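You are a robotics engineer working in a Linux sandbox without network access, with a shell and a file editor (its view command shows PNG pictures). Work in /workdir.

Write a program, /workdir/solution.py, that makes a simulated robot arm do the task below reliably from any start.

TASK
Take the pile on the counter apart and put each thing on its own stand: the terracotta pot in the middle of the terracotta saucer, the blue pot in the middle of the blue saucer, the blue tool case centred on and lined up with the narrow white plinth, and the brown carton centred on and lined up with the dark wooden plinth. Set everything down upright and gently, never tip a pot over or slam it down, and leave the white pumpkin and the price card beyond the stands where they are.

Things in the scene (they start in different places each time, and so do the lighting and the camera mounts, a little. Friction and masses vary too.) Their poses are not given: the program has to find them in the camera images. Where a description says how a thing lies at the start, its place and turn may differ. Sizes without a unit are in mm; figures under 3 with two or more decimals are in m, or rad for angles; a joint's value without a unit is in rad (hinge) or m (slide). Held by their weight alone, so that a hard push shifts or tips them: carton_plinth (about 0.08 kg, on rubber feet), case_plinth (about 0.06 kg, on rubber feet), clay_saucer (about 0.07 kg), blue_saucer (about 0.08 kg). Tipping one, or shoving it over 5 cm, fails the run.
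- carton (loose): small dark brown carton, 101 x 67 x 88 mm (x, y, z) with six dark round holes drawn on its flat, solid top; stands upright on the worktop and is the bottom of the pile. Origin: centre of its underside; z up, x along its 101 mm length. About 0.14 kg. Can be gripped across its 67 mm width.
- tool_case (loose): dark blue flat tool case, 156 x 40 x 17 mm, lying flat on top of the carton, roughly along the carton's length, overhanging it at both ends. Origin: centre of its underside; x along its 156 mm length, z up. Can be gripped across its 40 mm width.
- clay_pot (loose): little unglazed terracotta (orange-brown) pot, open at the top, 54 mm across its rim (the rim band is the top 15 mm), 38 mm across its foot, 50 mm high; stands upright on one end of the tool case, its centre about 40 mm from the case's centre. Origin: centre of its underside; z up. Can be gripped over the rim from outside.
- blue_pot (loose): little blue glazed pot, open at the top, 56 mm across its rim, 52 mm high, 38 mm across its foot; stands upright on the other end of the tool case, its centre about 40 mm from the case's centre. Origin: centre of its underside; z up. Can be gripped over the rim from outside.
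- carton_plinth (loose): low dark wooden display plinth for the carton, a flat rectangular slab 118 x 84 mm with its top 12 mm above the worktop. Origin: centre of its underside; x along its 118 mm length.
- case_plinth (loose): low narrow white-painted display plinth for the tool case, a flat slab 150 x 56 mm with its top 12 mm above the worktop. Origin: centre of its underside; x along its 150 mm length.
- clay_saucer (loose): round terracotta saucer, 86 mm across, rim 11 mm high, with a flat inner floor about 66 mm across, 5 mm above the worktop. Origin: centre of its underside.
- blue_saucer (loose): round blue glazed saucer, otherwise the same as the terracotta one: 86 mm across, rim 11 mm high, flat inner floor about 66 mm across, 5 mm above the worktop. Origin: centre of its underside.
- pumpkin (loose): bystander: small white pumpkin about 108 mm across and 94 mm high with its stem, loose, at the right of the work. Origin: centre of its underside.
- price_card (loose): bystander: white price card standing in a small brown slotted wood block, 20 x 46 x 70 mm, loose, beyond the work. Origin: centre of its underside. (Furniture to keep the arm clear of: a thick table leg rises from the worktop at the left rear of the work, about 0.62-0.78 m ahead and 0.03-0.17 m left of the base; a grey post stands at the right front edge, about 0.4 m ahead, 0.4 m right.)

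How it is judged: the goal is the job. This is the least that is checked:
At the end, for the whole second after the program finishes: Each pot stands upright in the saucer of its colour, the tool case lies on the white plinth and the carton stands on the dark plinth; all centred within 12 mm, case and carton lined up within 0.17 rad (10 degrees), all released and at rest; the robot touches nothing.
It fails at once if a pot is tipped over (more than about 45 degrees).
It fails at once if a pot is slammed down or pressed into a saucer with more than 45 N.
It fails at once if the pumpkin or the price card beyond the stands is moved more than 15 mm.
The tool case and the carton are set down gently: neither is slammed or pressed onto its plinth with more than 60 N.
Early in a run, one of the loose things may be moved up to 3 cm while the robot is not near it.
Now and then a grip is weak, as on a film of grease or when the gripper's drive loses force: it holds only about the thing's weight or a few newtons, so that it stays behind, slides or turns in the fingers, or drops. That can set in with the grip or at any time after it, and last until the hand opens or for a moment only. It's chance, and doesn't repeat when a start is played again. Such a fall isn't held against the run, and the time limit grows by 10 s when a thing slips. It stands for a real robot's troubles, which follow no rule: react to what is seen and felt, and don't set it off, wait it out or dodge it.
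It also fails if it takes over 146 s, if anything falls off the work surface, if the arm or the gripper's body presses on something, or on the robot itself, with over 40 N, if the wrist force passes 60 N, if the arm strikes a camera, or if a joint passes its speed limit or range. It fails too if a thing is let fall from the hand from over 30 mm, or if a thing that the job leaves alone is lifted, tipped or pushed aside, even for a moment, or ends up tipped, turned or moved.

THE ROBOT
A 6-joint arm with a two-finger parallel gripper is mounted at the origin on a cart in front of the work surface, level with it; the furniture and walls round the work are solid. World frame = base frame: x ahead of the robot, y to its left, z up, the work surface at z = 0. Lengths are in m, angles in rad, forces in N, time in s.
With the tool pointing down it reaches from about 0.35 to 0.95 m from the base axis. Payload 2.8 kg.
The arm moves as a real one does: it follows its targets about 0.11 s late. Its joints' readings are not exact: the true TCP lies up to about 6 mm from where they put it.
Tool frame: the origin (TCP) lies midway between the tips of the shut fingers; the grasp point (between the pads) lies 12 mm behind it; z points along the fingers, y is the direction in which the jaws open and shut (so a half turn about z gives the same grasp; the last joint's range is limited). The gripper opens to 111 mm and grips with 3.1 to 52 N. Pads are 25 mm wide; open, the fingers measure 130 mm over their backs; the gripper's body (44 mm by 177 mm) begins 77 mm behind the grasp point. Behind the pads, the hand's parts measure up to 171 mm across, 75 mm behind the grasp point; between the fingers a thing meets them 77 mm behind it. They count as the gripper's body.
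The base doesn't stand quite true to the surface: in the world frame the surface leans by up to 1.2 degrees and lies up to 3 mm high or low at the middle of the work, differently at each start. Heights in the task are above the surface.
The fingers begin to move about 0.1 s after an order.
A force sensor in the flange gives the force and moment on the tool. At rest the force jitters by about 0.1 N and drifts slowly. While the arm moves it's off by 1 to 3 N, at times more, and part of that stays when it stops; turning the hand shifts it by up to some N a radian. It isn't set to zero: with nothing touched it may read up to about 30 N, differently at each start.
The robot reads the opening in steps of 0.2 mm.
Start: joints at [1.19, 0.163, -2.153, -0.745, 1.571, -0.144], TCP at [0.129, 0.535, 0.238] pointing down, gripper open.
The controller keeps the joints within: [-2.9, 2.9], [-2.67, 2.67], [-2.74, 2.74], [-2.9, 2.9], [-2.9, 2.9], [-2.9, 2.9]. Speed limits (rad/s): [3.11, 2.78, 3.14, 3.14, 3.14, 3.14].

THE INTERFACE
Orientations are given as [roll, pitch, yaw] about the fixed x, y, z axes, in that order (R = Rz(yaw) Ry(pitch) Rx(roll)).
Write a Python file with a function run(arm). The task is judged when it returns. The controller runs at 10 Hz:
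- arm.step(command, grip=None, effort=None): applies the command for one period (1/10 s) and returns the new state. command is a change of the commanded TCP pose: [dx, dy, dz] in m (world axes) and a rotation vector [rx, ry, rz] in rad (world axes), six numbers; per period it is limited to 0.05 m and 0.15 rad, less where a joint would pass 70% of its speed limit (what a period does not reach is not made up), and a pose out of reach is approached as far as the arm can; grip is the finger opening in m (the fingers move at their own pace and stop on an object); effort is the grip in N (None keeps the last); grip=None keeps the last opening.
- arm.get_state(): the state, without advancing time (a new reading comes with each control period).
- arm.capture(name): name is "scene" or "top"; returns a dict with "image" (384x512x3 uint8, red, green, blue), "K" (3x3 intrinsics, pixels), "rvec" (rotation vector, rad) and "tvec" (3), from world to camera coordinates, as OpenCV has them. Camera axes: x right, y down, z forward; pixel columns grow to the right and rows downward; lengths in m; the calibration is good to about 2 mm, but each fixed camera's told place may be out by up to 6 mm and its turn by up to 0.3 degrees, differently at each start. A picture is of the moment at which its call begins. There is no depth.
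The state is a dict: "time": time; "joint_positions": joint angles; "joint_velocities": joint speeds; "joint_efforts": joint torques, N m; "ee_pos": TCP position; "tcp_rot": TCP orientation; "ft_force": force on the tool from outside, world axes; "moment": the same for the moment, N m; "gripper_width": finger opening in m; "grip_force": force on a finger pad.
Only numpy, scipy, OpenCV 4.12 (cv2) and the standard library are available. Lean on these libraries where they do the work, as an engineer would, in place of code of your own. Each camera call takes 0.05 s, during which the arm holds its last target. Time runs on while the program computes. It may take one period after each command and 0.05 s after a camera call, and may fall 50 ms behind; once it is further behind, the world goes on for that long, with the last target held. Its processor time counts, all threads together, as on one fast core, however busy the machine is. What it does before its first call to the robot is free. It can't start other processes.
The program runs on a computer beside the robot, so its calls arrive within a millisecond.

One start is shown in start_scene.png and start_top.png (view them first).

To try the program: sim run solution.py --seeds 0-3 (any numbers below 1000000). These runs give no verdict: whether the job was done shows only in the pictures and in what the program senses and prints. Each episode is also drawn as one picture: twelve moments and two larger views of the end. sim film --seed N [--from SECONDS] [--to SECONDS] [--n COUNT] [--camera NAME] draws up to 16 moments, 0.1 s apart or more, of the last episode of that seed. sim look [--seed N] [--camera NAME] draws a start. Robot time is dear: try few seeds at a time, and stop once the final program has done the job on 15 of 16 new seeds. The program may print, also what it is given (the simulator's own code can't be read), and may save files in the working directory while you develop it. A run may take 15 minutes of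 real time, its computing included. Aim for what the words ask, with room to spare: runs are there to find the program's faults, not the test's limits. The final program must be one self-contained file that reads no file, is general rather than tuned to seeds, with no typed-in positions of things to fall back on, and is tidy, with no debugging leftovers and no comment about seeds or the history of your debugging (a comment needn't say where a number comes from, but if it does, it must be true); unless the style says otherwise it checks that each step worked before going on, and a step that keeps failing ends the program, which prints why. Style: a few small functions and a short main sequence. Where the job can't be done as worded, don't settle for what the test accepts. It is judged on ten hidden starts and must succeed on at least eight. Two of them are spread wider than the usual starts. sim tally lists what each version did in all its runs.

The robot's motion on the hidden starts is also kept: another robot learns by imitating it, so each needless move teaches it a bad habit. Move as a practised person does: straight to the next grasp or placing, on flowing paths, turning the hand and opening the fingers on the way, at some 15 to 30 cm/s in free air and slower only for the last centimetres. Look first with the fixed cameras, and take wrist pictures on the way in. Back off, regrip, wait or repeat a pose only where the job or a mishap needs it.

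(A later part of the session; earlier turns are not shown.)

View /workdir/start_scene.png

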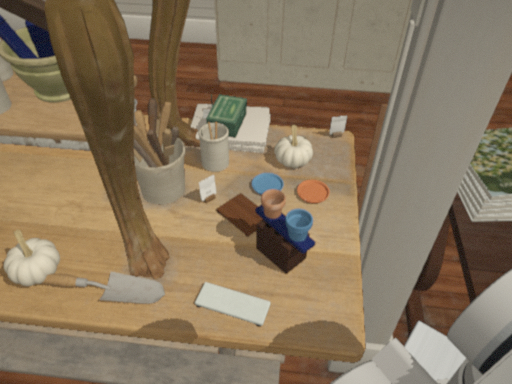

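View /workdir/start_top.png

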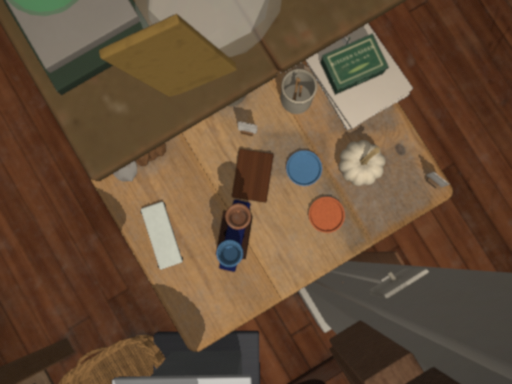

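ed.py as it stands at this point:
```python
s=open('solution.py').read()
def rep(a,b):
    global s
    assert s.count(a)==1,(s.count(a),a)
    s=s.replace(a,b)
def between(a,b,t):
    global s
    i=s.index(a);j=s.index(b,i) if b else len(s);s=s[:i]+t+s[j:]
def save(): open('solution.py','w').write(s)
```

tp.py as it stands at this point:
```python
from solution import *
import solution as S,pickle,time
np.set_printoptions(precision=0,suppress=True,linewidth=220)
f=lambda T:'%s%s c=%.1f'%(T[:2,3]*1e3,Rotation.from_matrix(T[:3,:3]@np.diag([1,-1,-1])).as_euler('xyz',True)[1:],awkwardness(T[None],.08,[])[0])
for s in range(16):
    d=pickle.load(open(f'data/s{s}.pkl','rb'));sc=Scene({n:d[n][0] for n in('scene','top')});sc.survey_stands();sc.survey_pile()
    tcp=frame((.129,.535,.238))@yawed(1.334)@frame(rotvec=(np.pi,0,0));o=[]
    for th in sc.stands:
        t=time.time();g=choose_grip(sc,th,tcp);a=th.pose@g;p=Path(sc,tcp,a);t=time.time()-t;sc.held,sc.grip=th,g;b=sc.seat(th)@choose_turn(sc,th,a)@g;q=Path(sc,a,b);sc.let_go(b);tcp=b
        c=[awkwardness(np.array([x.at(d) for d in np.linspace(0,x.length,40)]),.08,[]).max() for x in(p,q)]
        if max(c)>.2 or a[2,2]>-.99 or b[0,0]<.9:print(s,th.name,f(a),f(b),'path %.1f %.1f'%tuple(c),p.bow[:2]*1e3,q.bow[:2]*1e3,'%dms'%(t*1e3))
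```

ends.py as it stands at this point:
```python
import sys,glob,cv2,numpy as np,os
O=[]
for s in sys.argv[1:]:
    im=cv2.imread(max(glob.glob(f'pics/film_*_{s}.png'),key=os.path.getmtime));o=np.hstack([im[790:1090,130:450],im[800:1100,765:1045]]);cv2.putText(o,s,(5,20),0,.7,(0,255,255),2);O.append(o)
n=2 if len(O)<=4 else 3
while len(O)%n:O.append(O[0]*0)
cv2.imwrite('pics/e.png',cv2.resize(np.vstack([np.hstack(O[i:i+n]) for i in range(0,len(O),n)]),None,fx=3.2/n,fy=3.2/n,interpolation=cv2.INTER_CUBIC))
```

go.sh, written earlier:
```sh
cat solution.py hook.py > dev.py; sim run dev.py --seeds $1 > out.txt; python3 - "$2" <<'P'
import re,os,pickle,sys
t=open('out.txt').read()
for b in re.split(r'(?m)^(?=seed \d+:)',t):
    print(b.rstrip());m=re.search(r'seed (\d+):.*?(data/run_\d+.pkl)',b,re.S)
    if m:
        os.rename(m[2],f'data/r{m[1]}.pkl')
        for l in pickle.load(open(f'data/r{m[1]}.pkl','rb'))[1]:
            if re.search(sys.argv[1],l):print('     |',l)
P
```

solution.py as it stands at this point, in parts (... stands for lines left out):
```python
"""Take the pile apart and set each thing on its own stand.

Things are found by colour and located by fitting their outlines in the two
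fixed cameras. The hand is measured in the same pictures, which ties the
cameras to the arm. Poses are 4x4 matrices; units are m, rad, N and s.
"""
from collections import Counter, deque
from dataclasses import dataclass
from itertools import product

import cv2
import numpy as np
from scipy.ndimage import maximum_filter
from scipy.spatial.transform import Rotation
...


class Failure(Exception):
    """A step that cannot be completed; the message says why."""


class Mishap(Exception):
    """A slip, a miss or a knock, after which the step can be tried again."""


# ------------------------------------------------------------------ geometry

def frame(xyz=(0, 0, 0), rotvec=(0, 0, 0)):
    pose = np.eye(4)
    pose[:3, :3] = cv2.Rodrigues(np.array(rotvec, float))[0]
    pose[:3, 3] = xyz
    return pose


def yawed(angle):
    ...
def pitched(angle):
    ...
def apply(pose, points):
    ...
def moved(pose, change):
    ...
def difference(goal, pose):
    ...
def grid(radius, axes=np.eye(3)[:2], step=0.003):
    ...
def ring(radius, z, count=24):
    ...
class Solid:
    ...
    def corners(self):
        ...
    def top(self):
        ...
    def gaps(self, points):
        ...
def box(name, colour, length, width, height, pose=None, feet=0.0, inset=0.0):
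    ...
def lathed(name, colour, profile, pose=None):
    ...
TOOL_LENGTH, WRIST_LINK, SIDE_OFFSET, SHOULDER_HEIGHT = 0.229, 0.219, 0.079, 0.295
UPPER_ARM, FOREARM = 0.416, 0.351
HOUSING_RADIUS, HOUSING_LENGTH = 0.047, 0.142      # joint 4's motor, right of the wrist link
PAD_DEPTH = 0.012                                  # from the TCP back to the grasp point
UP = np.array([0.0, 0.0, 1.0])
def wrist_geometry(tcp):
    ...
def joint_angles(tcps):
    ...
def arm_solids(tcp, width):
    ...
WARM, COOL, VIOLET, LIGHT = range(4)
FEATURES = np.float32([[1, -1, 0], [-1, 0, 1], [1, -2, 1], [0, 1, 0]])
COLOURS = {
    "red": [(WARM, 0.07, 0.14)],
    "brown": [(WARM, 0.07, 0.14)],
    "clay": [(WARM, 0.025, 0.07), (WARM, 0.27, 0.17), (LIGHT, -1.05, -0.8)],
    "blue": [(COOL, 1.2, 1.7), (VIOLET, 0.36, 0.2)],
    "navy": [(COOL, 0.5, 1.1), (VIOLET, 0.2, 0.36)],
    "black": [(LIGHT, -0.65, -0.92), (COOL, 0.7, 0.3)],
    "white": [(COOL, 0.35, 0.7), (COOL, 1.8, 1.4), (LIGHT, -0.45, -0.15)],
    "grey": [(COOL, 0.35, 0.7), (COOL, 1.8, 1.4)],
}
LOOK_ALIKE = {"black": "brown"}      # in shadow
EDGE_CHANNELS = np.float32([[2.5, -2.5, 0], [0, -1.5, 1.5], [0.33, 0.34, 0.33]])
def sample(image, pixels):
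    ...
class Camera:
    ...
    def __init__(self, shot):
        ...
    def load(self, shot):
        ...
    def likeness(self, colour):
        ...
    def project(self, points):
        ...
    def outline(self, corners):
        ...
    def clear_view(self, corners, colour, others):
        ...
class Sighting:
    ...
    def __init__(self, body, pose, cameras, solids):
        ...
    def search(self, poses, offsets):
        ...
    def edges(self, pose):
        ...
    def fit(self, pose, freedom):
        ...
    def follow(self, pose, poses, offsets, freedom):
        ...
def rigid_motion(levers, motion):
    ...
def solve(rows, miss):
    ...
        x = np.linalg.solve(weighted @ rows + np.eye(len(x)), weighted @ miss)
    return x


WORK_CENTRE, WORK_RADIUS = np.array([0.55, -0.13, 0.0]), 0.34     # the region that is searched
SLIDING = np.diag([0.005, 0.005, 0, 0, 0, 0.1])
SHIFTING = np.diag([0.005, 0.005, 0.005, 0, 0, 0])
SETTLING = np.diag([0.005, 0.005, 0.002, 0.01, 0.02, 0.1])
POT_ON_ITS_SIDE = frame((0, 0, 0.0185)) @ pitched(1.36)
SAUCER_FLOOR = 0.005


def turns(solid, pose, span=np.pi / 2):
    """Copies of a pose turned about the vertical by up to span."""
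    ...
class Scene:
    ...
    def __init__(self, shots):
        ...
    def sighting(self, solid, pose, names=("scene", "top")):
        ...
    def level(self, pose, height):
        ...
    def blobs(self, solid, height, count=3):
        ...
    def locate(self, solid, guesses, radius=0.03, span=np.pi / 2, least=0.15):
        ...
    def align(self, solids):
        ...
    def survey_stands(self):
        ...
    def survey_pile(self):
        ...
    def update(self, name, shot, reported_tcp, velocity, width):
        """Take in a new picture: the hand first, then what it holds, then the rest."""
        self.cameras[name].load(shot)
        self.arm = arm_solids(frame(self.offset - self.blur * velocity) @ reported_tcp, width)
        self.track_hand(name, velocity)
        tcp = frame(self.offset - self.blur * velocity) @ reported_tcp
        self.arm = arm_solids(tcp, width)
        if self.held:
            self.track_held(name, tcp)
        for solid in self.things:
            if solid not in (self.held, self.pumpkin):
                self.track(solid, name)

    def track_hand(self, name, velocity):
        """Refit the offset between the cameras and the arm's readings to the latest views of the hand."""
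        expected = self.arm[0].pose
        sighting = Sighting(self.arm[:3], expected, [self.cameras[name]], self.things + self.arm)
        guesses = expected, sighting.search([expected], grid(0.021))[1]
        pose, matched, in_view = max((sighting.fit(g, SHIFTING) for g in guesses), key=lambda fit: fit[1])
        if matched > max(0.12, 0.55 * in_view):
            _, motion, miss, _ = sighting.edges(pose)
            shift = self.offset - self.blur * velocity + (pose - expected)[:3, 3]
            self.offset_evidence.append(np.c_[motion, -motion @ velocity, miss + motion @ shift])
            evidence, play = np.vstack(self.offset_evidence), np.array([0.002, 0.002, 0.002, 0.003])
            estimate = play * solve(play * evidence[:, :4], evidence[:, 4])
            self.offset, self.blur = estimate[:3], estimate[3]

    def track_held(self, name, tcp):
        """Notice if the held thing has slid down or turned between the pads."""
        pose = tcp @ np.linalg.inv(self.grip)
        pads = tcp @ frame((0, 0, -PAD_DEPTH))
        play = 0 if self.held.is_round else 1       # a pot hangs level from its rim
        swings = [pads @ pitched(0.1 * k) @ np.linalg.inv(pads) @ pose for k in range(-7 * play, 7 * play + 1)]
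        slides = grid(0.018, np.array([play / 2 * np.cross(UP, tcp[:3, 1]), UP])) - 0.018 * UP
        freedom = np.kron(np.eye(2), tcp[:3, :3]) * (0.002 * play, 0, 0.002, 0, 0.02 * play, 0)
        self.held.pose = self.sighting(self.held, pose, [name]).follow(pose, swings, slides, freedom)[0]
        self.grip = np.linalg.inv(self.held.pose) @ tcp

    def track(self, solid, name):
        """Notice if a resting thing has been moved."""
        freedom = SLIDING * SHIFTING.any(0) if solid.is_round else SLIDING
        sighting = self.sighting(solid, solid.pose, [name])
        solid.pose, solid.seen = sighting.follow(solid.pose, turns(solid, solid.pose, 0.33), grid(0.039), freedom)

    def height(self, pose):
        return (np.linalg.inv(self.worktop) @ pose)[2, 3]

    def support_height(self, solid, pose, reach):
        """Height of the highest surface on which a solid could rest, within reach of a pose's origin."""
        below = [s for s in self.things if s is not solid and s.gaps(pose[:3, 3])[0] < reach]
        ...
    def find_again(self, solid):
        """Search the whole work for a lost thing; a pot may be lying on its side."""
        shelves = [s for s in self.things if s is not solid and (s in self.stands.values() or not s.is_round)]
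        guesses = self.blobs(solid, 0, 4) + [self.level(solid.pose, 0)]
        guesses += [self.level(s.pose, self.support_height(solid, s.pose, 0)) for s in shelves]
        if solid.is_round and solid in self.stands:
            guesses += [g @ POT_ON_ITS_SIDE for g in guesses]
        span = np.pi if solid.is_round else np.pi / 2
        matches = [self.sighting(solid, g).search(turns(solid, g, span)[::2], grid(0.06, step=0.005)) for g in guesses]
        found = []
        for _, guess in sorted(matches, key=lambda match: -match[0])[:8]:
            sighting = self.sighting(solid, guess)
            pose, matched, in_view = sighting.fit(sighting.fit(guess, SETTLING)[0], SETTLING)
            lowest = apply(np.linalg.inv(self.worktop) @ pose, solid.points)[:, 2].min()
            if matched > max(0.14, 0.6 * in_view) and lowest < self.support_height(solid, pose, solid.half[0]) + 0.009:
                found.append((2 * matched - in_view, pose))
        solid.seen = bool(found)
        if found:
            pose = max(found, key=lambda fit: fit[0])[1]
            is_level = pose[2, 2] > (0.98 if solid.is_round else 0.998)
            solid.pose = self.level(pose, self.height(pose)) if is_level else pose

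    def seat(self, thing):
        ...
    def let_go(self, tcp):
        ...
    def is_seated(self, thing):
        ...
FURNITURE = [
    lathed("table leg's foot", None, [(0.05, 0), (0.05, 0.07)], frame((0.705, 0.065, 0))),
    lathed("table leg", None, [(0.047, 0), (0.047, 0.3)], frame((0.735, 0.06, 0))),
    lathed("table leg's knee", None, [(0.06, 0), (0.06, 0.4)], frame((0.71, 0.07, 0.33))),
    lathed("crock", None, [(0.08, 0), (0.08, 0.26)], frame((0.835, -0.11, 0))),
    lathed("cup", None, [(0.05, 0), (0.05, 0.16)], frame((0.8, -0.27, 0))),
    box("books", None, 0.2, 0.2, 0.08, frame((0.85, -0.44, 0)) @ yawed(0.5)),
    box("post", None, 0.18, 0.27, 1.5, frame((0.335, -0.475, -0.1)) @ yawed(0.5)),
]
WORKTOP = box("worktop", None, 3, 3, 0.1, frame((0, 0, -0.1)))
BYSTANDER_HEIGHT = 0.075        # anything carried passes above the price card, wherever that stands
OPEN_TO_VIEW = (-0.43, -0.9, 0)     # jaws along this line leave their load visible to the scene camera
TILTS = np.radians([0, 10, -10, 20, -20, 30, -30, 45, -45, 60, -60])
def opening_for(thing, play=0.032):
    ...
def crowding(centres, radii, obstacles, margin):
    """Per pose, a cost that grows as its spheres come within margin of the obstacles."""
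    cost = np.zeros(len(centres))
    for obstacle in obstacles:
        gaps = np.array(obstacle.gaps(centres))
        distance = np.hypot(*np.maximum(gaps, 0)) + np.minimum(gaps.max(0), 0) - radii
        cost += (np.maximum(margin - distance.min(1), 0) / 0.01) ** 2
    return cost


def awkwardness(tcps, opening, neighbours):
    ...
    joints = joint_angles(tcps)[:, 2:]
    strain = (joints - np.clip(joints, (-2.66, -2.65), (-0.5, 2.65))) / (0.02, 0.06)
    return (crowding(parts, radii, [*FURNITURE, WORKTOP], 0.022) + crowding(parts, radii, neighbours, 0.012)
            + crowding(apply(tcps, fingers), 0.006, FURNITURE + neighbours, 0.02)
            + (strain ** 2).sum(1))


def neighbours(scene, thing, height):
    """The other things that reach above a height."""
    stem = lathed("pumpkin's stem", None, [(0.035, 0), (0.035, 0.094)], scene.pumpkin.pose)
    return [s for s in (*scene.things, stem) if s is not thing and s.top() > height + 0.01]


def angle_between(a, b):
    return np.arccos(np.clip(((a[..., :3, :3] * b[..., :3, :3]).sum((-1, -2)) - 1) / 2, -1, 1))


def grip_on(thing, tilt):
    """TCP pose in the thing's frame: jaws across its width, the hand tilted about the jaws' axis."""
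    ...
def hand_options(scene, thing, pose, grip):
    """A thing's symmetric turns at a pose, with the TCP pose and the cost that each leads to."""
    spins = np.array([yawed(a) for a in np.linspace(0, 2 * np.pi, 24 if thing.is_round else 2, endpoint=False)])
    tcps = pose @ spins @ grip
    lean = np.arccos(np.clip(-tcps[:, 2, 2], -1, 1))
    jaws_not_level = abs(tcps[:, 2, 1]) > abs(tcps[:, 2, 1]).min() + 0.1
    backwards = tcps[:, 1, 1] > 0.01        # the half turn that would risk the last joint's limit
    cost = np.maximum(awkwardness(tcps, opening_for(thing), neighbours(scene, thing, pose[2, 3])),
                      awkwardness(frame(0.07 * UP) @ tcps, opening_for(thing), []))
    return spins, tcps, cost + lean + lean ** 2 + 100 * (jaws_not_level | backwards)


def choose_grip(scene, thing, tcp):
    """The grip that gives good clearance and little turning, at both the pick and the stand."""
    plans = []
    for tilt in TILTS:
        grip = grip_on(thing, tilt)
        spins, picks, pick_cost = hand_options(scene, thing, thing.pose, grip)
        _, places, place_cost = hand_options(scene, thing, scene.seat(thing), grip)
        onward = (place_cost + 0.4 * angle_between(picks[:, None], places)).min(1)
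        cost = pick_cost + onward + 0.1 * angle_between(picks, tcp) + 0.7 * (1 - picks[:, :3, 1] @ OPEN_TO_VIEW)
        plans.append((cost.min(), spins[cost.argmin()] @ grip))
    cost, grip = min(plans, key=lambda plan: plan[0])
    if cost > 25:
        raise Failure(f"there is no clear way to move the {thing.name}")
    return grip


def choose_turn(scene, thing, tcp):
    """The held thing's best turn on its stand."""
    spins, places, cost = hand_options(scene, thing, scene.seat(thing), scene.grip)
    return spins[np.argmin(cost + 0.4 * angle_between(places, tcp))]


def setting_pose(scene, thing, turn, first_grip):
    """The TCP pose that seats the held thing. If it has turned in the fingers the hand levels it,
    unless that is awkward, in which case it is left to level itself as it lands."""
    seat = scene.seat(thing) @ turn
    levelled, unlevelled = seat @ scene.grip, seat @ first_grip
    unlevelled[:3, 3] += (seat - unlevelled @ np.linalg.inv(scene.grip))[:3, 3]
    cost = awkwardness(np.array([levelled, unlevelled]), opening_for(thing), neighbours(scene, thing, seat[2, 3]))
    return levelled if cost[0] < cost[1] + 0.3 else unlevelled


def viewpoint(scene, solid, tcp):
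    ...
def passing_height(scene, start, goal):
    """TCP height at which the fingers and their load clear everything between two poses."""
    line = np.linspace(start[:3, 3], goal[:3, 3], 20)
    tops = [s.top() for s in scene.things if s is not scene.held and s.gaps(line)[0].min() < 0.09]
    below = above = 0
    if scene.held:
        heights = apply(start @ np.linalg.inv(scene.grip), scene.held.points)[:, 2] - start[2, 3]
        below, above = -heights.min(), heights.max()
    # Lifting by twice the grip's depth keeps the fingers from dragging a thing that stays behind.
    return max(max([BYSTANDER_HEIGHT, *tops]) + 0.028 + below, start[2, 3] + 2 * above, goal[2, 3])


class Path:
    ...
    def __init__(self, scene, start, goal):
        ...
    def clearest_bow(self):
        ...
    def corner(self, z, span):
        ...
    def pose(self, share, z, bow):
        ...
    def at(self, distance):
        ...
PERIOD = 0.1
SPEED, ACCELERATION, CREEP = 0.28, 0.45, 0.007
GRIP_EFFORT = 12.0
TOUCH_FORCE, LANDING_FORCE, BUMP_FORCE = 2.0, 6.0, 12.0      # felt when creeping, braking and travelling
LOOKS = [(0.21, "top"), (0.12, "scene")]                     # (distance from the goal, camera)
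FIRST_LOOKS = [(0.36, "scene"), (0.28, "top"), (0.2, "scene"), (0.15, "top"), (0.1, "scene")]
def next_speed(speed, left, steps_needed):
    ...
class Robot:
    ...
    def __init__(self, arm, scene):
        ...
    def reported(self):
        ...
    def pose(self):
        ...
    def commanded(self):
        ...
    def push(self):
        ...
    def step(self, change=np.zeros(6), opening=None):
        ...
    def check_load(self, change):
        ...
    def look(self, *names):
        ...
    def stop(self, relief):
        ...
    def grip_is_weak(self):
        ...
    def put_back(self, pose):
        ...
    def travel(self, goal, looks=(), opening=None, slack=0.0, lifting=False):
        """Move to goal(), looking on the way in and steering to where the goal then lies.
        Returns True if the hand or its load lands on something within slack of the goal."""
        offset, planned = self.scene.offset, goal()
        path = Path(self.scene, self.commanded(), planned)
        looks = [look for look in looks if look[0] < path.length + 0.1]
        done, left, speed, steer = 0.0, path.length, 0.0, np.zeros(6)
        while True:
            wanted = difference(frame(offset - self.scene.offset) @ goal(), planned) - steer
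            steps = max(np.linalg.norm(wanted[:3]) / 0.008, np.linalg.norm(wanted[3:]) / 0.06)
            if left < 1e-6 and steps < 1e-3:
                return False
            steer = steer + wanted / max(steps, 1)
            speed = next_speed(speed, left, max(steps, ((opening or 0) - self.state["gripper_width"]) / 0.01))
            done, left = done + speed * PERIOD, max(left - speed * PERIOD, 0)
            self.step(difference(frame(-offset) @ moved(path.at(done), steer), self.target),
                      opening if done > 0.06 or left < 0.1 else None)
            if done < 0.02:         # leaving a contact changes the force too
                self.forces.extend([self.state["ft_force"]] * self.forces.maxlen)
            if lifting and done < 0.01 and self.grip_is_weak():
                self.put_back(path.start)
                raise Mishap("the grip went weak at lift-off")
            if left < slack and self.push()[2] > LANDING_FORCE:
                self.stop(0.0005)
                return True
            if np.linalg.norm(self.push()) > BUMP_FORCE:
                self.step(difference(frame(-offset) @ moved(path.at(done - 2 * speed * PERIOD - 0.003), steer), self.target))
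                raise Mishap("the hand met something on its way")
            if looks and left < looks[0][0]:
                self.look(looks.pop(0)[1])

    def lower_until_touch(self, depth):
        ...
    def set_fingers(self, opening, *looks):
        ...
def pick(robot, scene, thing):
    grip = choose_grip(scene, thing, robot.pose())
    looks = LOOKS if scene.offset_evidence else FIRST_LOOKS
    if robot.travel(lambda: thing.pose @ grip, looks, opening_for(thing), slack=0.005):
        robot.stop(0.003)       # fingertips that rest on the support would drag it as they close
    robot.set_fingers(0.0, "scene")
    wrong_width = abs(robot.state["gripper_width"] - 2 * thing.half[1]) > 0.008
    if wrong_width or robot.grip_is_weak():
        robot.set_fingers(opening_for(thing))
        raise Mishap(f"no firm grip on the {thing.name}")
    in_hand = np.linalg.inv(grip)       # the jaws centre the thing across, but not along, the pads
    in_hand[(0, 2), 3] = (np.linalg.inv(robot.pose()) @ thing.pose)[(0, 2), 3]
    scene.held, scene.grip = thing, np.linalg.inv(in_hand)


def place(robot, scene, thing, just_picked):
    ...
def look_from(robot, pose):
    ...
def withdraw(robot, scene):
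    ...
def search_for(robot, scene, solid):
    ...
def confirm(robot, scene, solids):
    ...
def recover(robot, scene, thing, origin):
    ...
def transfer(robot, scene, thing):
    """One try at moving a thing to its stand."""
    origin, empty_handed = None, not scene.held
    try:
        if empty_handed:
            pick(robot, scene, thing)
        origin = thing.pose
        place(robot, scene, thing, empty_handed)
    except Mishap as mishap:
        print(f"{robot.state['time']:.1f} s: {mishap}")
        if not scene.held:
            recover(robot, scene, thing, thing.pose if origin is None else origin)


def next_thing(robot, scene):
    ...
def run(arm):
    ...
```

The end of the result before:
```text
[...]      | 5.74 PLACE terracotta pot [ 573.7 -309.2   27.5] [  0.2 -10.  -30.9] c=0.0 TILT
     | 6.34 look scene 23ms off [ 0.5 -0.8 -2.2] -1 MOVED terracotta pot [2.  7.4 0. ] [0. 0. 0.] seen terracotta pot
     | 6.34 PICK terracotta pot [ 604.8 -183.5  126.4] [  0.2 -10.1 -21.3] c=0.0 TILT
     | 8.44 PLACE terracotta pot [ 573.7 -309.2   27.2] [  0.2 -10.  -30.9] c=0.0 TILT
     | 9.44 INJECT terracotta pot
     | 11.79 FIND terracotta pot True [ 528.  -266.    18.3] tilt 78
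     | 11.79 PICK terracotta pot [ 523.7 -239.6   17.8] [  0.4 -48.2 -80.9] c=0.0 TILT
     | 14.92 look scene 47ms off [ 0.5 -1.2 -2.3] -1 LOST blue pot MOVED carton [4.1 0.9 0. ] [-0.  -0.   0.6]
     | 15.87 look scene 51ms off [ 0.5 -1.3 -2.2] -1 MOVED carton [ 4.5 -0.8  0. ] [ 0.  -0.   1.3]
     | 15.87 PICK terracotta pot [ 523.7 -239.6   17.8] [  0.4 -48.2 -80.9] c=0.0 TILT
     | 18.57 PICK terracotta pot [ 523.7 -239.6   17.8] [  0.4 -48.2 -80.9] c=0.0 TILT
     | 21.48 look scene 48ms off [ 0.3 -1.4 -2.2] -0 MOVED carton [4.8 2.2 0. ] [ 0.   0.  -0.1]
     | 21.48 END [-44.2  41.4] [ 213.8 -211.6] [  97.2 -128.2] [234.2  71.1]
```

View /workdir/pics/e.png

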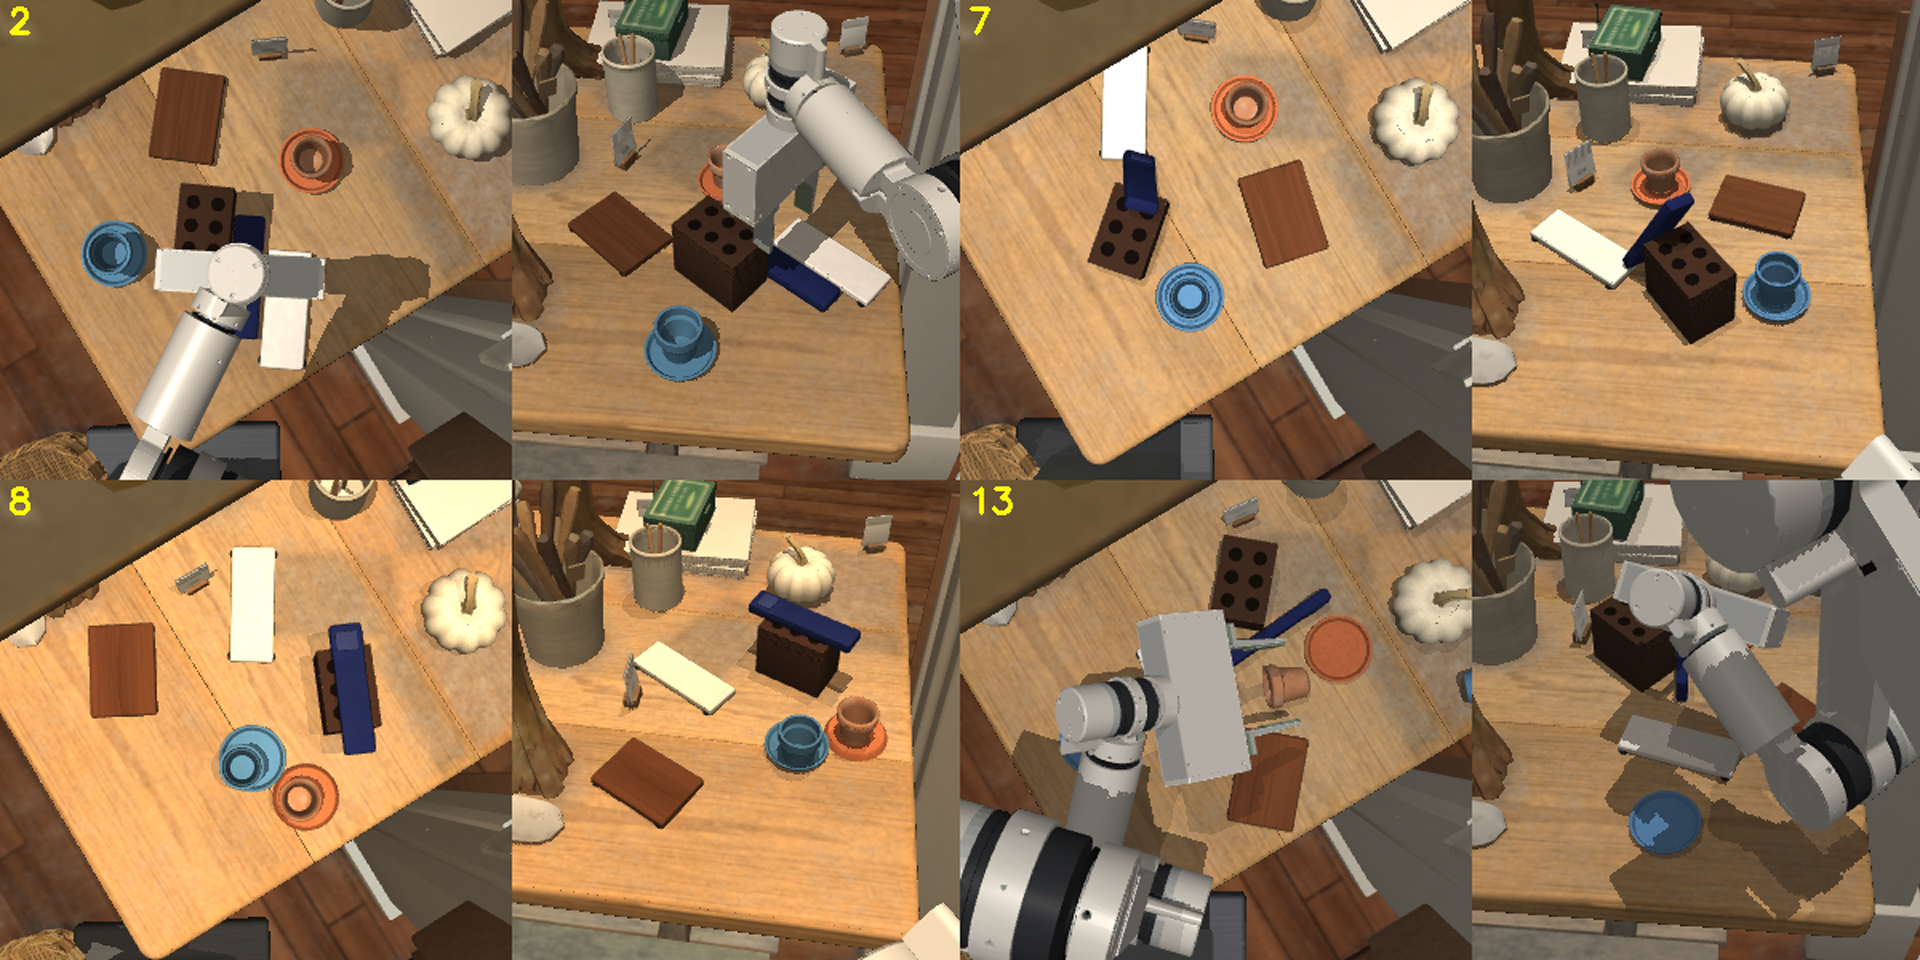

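```bash
cd /workdir; python3 - <<'E'
from ed import *
rep('import dataclass','import dataclass, replace')
rep('''tried again."""
''','''tried again."""


class WeakGrip(Mishap):
    """A grip that was given up before the thing had moved."""
''')
rep('raise Mishap("the grip went weak','raise WeakGrip("the grip went weak')
rep('''    except Mishap as mishap:
        print(f"{robot.state['time']:.1f} s: {mishap}")
        if not scene.held:''','''    except Mishap as mishap:
        print(f"{robot.state['time']:.1f} s: {mishap}")
        if not scene.held and not isinstance(mishap, WeakGrip):''')
between('    wrong_width =','    in_hand =','''    if abs(robot.state["gripper_width"] - 2 * thing.half[1]) > 0.008:
        robot.set_fingers(opening_for(thing))
        raise Mishap(f"the fingers did not close properly on the {thing.name}")
''')
between('''        if self.held:
            self.track_held''','    def track_hand','''        if self.held:
            self.held.pose = tcp @ np.linalg.inv(self.grip)
        if self.held and name == "scene":
            self.track_held(tcp)
        for solid in self.things:
            if solid not in (self.held, self.pumpkin):
                self.track(solid, name, between_fingers=max(solid.gaps(tcp[:3, 3])) < 0)

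''')
rep('def track_held(self, name, tcp)','def track_held(self, tcp)')
rep('''        pose = tcp @ np.linalg.inv(self.grip)
        pads = tcp @ frame((0, 0, -PAD_DEPTH))''','''        pose, pads = self.held.pose, tcp @ frame((0, 0, -PAD_DEPTH))''')
rep('self.sighting(self.held, pose, [name])','self.sighting(self.held, pose, ["scene"])')
between('    def track(self','    def height','''    def track(self, solid, name, between_fingers):
        """Notice if a resting thing has been moved. Between the fingers too little of it shows to locate it anew."""
        freedom = SLIDING * SHIFTING.any(0) if solid.is_round else SLIDING
        sighting = self.sighting(solid, solid.pose, [name])
        pose, seen = sighting.follow(solid.pose, turns(solid, solid.pose, 0.33), grid(0.039), freedom)
        if pose is solid.pose or not between_fingers:
            solid.pose, solid.seen = pose, seen

''')
rep('a pot may be lying on its side."""','a pot may be on its side, the case leaning."""')
between('''        span = np.pi if solid.is_round''','        found = []','''        if solid.half[0] > 2 * solid.half[1]:
            for slope in (-1.0, -0.7, -0.35, 0.35, 0.7, 1.0):
                guesses += [g @ pitched(slope) for g in self.blobs(solid, solid.half[0] * abs(np.sin(slope)), 1)]
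        span = np.pi if solid.is_round else np.pi / 2
        matches = [self.sighting(solid, g).search(turns(solid, g, span)[::2], grid(0.06, step=0.005)) for g in guesses]
''')
rep('0.002, 0.01, 0.02, 0.1]','0.002, 0.015, 0.015, 0.1]')
between('def neighbours','def angle_between','''def neighbours(scene, thing, pose):
    """The other things that reach above a thing's underside, as columns, since the hand comes from above."""
    underside = apply(pose, thing.points)[:, 2].min()
    stem = lathed("pumpkin's stem", None, [(0.035, 0), (0.035, 0.094)], scene.pumpkin.pose)
    return [replace(s, pose=scene.level(s.pose, 0), height=s.top()) for s in (*scene.things, stem)
            if s is not thing and s.top() > underside + 0.009]


''')
rep('neighbours(scene, thing, pose[2, 3])','neighbours(scene, thing, pose)')
rep('neighbours(scene, thing, seat[2, 3])','neighbours(scene, thing, seat)')
rep('''        cost += (np.maximum(margin - distance.min(1), 0) / 0.01) ** 2
''','''        nearest = distance.min(1)
        cost += (np.maximum(margin - nearest, 0) / 0.01) ** 2 + np.maximum(-nearest, 0) / 0.0002
''')
rep('within margin of the obstacles.','within margin of the obstacles, steeply on overlap.')
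between('def choose_grip','def choose_turn','''def rate_grip(scene, thing, tcp, grip):
    """(cost, grip) for a grip's best turn about the thing: clear at pick and stand, with little turning."""
    spins, picks, pick_cost = hand_options(scene, thing, thing.pose, grip)
    _, places, place_cost = hand_options(scene, thing, scene.seat(thing), grip)
    onward = (place_cost + 0.4 * angle_between(picks[:, None], places)).min(1)
    cost = pick_cost + onward + 0.1 * angle_between(picks, tcp) + 0.7 * (1 - picks[:, :3, 1] @ OPEN_TO_VIEW)
    return cost.min(), spins[cost.argmin()] @ grip


def choose_grip(scene, thing, tcp):
    """The best grip in the middle of the thing, or nearer an end if the middle is hemmed in."""
    plans = []
    for shift in np.array([0] if thing.is_round else [0, 0.35, -0.35, 0.65, -0.65]):
        for tilt in TILTS:
            cost, grip = rate_grip(scene, thing, tcp, frame((shift * thing.half[0], 0, 0)) @ grip_on(thing, tilt))
            plans.append((cost + 4 * abs(shift), grip))
        cost, grip = min(plans, key=lambda plan: plan[0])
        if cost < 5:
            break
    if cost > 20:
        raise Failure(f"there is no clear way to move the {thing.name}")
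    return grip


''')
rep('below, above = -heights.min(), heights.max()','below, above = -heights.min(), max(heights.max(), 0.022)')
save()
E
OMP_NUM_THREADS=1 python3 tp.py | wc -l
bash go.sh 2,7 'INJ|PICK|MOVED|SLID|LOST|FIND|END' "{'tool case':8,'carton':8}"; bash go.sh 13 'INJ|PICK|PLACE|MOVED|SLID|LOST|FIND|END' "{'terracotta pot':11}"; python3 ends.py 2 7 13
```

View /workdir/pics/e.png

```text
23

seed 2: ran (43.51 s, 1.61 s of it while the program computed)
  peaks (forces smoothed over 0.04 s; joint_speed as a share of its limit): {'wrist_N': 13.4, 'joint_speed': 0.41}
  printed:
    18.3 s: the tool case slipped out of the fingers
    32.2 s: the carton slipped out of the fingers
    Done: each thing is on its stand.
    data/run_1799218587883027057.pkl
     | 0.00 PICK terracotta pot [468.7 -90.5 125.1] [  1.    0.6 -22.8] c=0.0
     | 2.91 look top 46ms off [ 1.1  0.8 -1.2] 0 MOVED terracotta saucer [ 9.2 27.6  0. ] [0. 0. 0.]
     | 8.26 PICK blue pot [547.8 -94.3 126. ] [  1.1   0.4 -13.4] c=0.0
     | 14.66 PICK tool case [508.5 -93.9  93. ] [ 1.2  0.2 -4. ] c=0.0
     | 17.96 INJECT tool case
     | 20.41 FIND tool case True [ 489.4 -262.4    3.1] tilt 1
     | 20.41 PICK tool case [ 489.4 -262.5    8.1] [ 0.9 -0.8 48.2] c=0.0
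     | 28.32 PICK carton [506.8 -94.6  39.1] [ 1.2  0.3 -7.3] c=0.0
     | 31.87 INJECT carton
     | 32.22 look scene 70ms off [ 1.   1.4 -3.1] 2 MOVED dark plinth [4.2 1.5 0. ] [ 0.  -0.   1.1]
     | 32.47 look scene 72ms off [ 1.   1.4 -3. ] 2 MOVED carton [41.1 17.9  0. ] [-0.   0.  -7.8] seen carton
     | 32.47 look top 49ms off [ 1.   1.4 -2.9] 2 MOVED dark plinth [4.7 0.  0. ] [-0.  -0.  -0.6]
     | 34.52 look scene 52ms off [ 1.   1.2 -2.7] 2 MOVED carton [-3.3 28.3  0. ] [-0.  -0.  -7.2]
     | 34.52 FIND carton True [547.2 -75.6   0.2] tilt 1
     | 34.52 PICK carton [549.4 -76.9  41.2] [  1.1  -9.6 -15. ] c=0.0 TILT
     | 42.11 END [-0.3  1.1] [0.9 0.5] [0.7 0.3] [1.  0.5]
seed 7: ran (23.05 s, 1.2 s of it while the program computed)
  peaks (forces smoothed over 0.04 s; joint_speed as a share of its limit): {'wrist_N': 17.04, 'joint_speed': 0.43}
  printed:
    18.9 s: the tool case slipped out of the fingers
    Stopped: there is no clear way to move the tool case.
    data/run_1799218556056875122.pkl
seed 2 drawn, picture: /workdir/pics/film_43_2.png
seed 7 drawn, picture: /workdir/pics/film_43_7.png
2 run
     | 0.00 PICK terracotta pot [532.9 -98.1 125. ] [  1.6   0.  -17.7] c=0.0
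     | 3.02 look top 43ms off [-0.8 -1.2 -1.1] 2 MOVED blue saucer [23.2  8.1  0. ] [0. 0. 0.]
     | 8.77 PICK blue pot [458.6 -68.7 126.2] [ 1.6 -0.5 -2. ] c=0.0
     | 15.13 PICK tool case [495.7 -83.6  93.1] [  1.6  -0.2 -20. ] c=0.0
     | 18.53 INJECT tool case
     | 20.88 look scene 41ms off [-1.  -1.3 -3.5] -0 MOVED tool case [-10.5 -44.3   0. ] [ 0. -0. -2.] seen tool case
     | 20.88 look top 56ms off [-1.2 -1.4 -3.5] -1 MOVED tool case [ 38.9 -10.3   0. ] [-0.   0.   0.5]
     | 20.88 FIND tool case True [ 642.2 -141.6   -1.2] tilt 2
     | 20.88 END [0.2 0.6] [ 1.2 -0.1] [-18.4 -71.1] [ 36.5 187.3]

seed 13: ran (15.52 s, 1.27 s of it while the program computed)
  peaks (forces smoothed over 0.04 s; joint_speed as a share of its limit): {'wrist_N': 3.97, 'joint_speed': 0.23}
  printed:
    7.1 s: the terracotta pot slipped out of the fingers
    Stopped: cannot find the terracotta pot in a pose in which it can be handled.
    data/run_1799218616757715853.pkl
seed 13 drawn, picture: /workdir/pics/film_44_13.png
1 run
     | 0.00 PICK terracotta pot [ 602.8 -190.8  126.4] [  0.2 -10.1 -21.3] c=0.0 TILT
     | 3.73 look scene 23ms off [ 0.7 -0.7 -2.1] -0 MOVED blue saucer [ 14.7 -20.6   0. ] [0. 0. 0.]
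     | 5.73 PLACE terracotta pot [ 573.7 -309.2   27.5] [  0.2 -10.  -30.9] c=0.0 TILT
     | 6.73 INJECT terracotta pot
     | 9.08 FIND terracotta pot False [ 573.5 -299.7   -0.9] tilt 0
     | 13.66 FIND terracotta pot False [ 573.5 -299.7   -0.9] tilt 0
     | 13.66 END [1.7 8.3] [ 213.7 -211.7] [  97.2 -128.2] [221.5  66.1]
```

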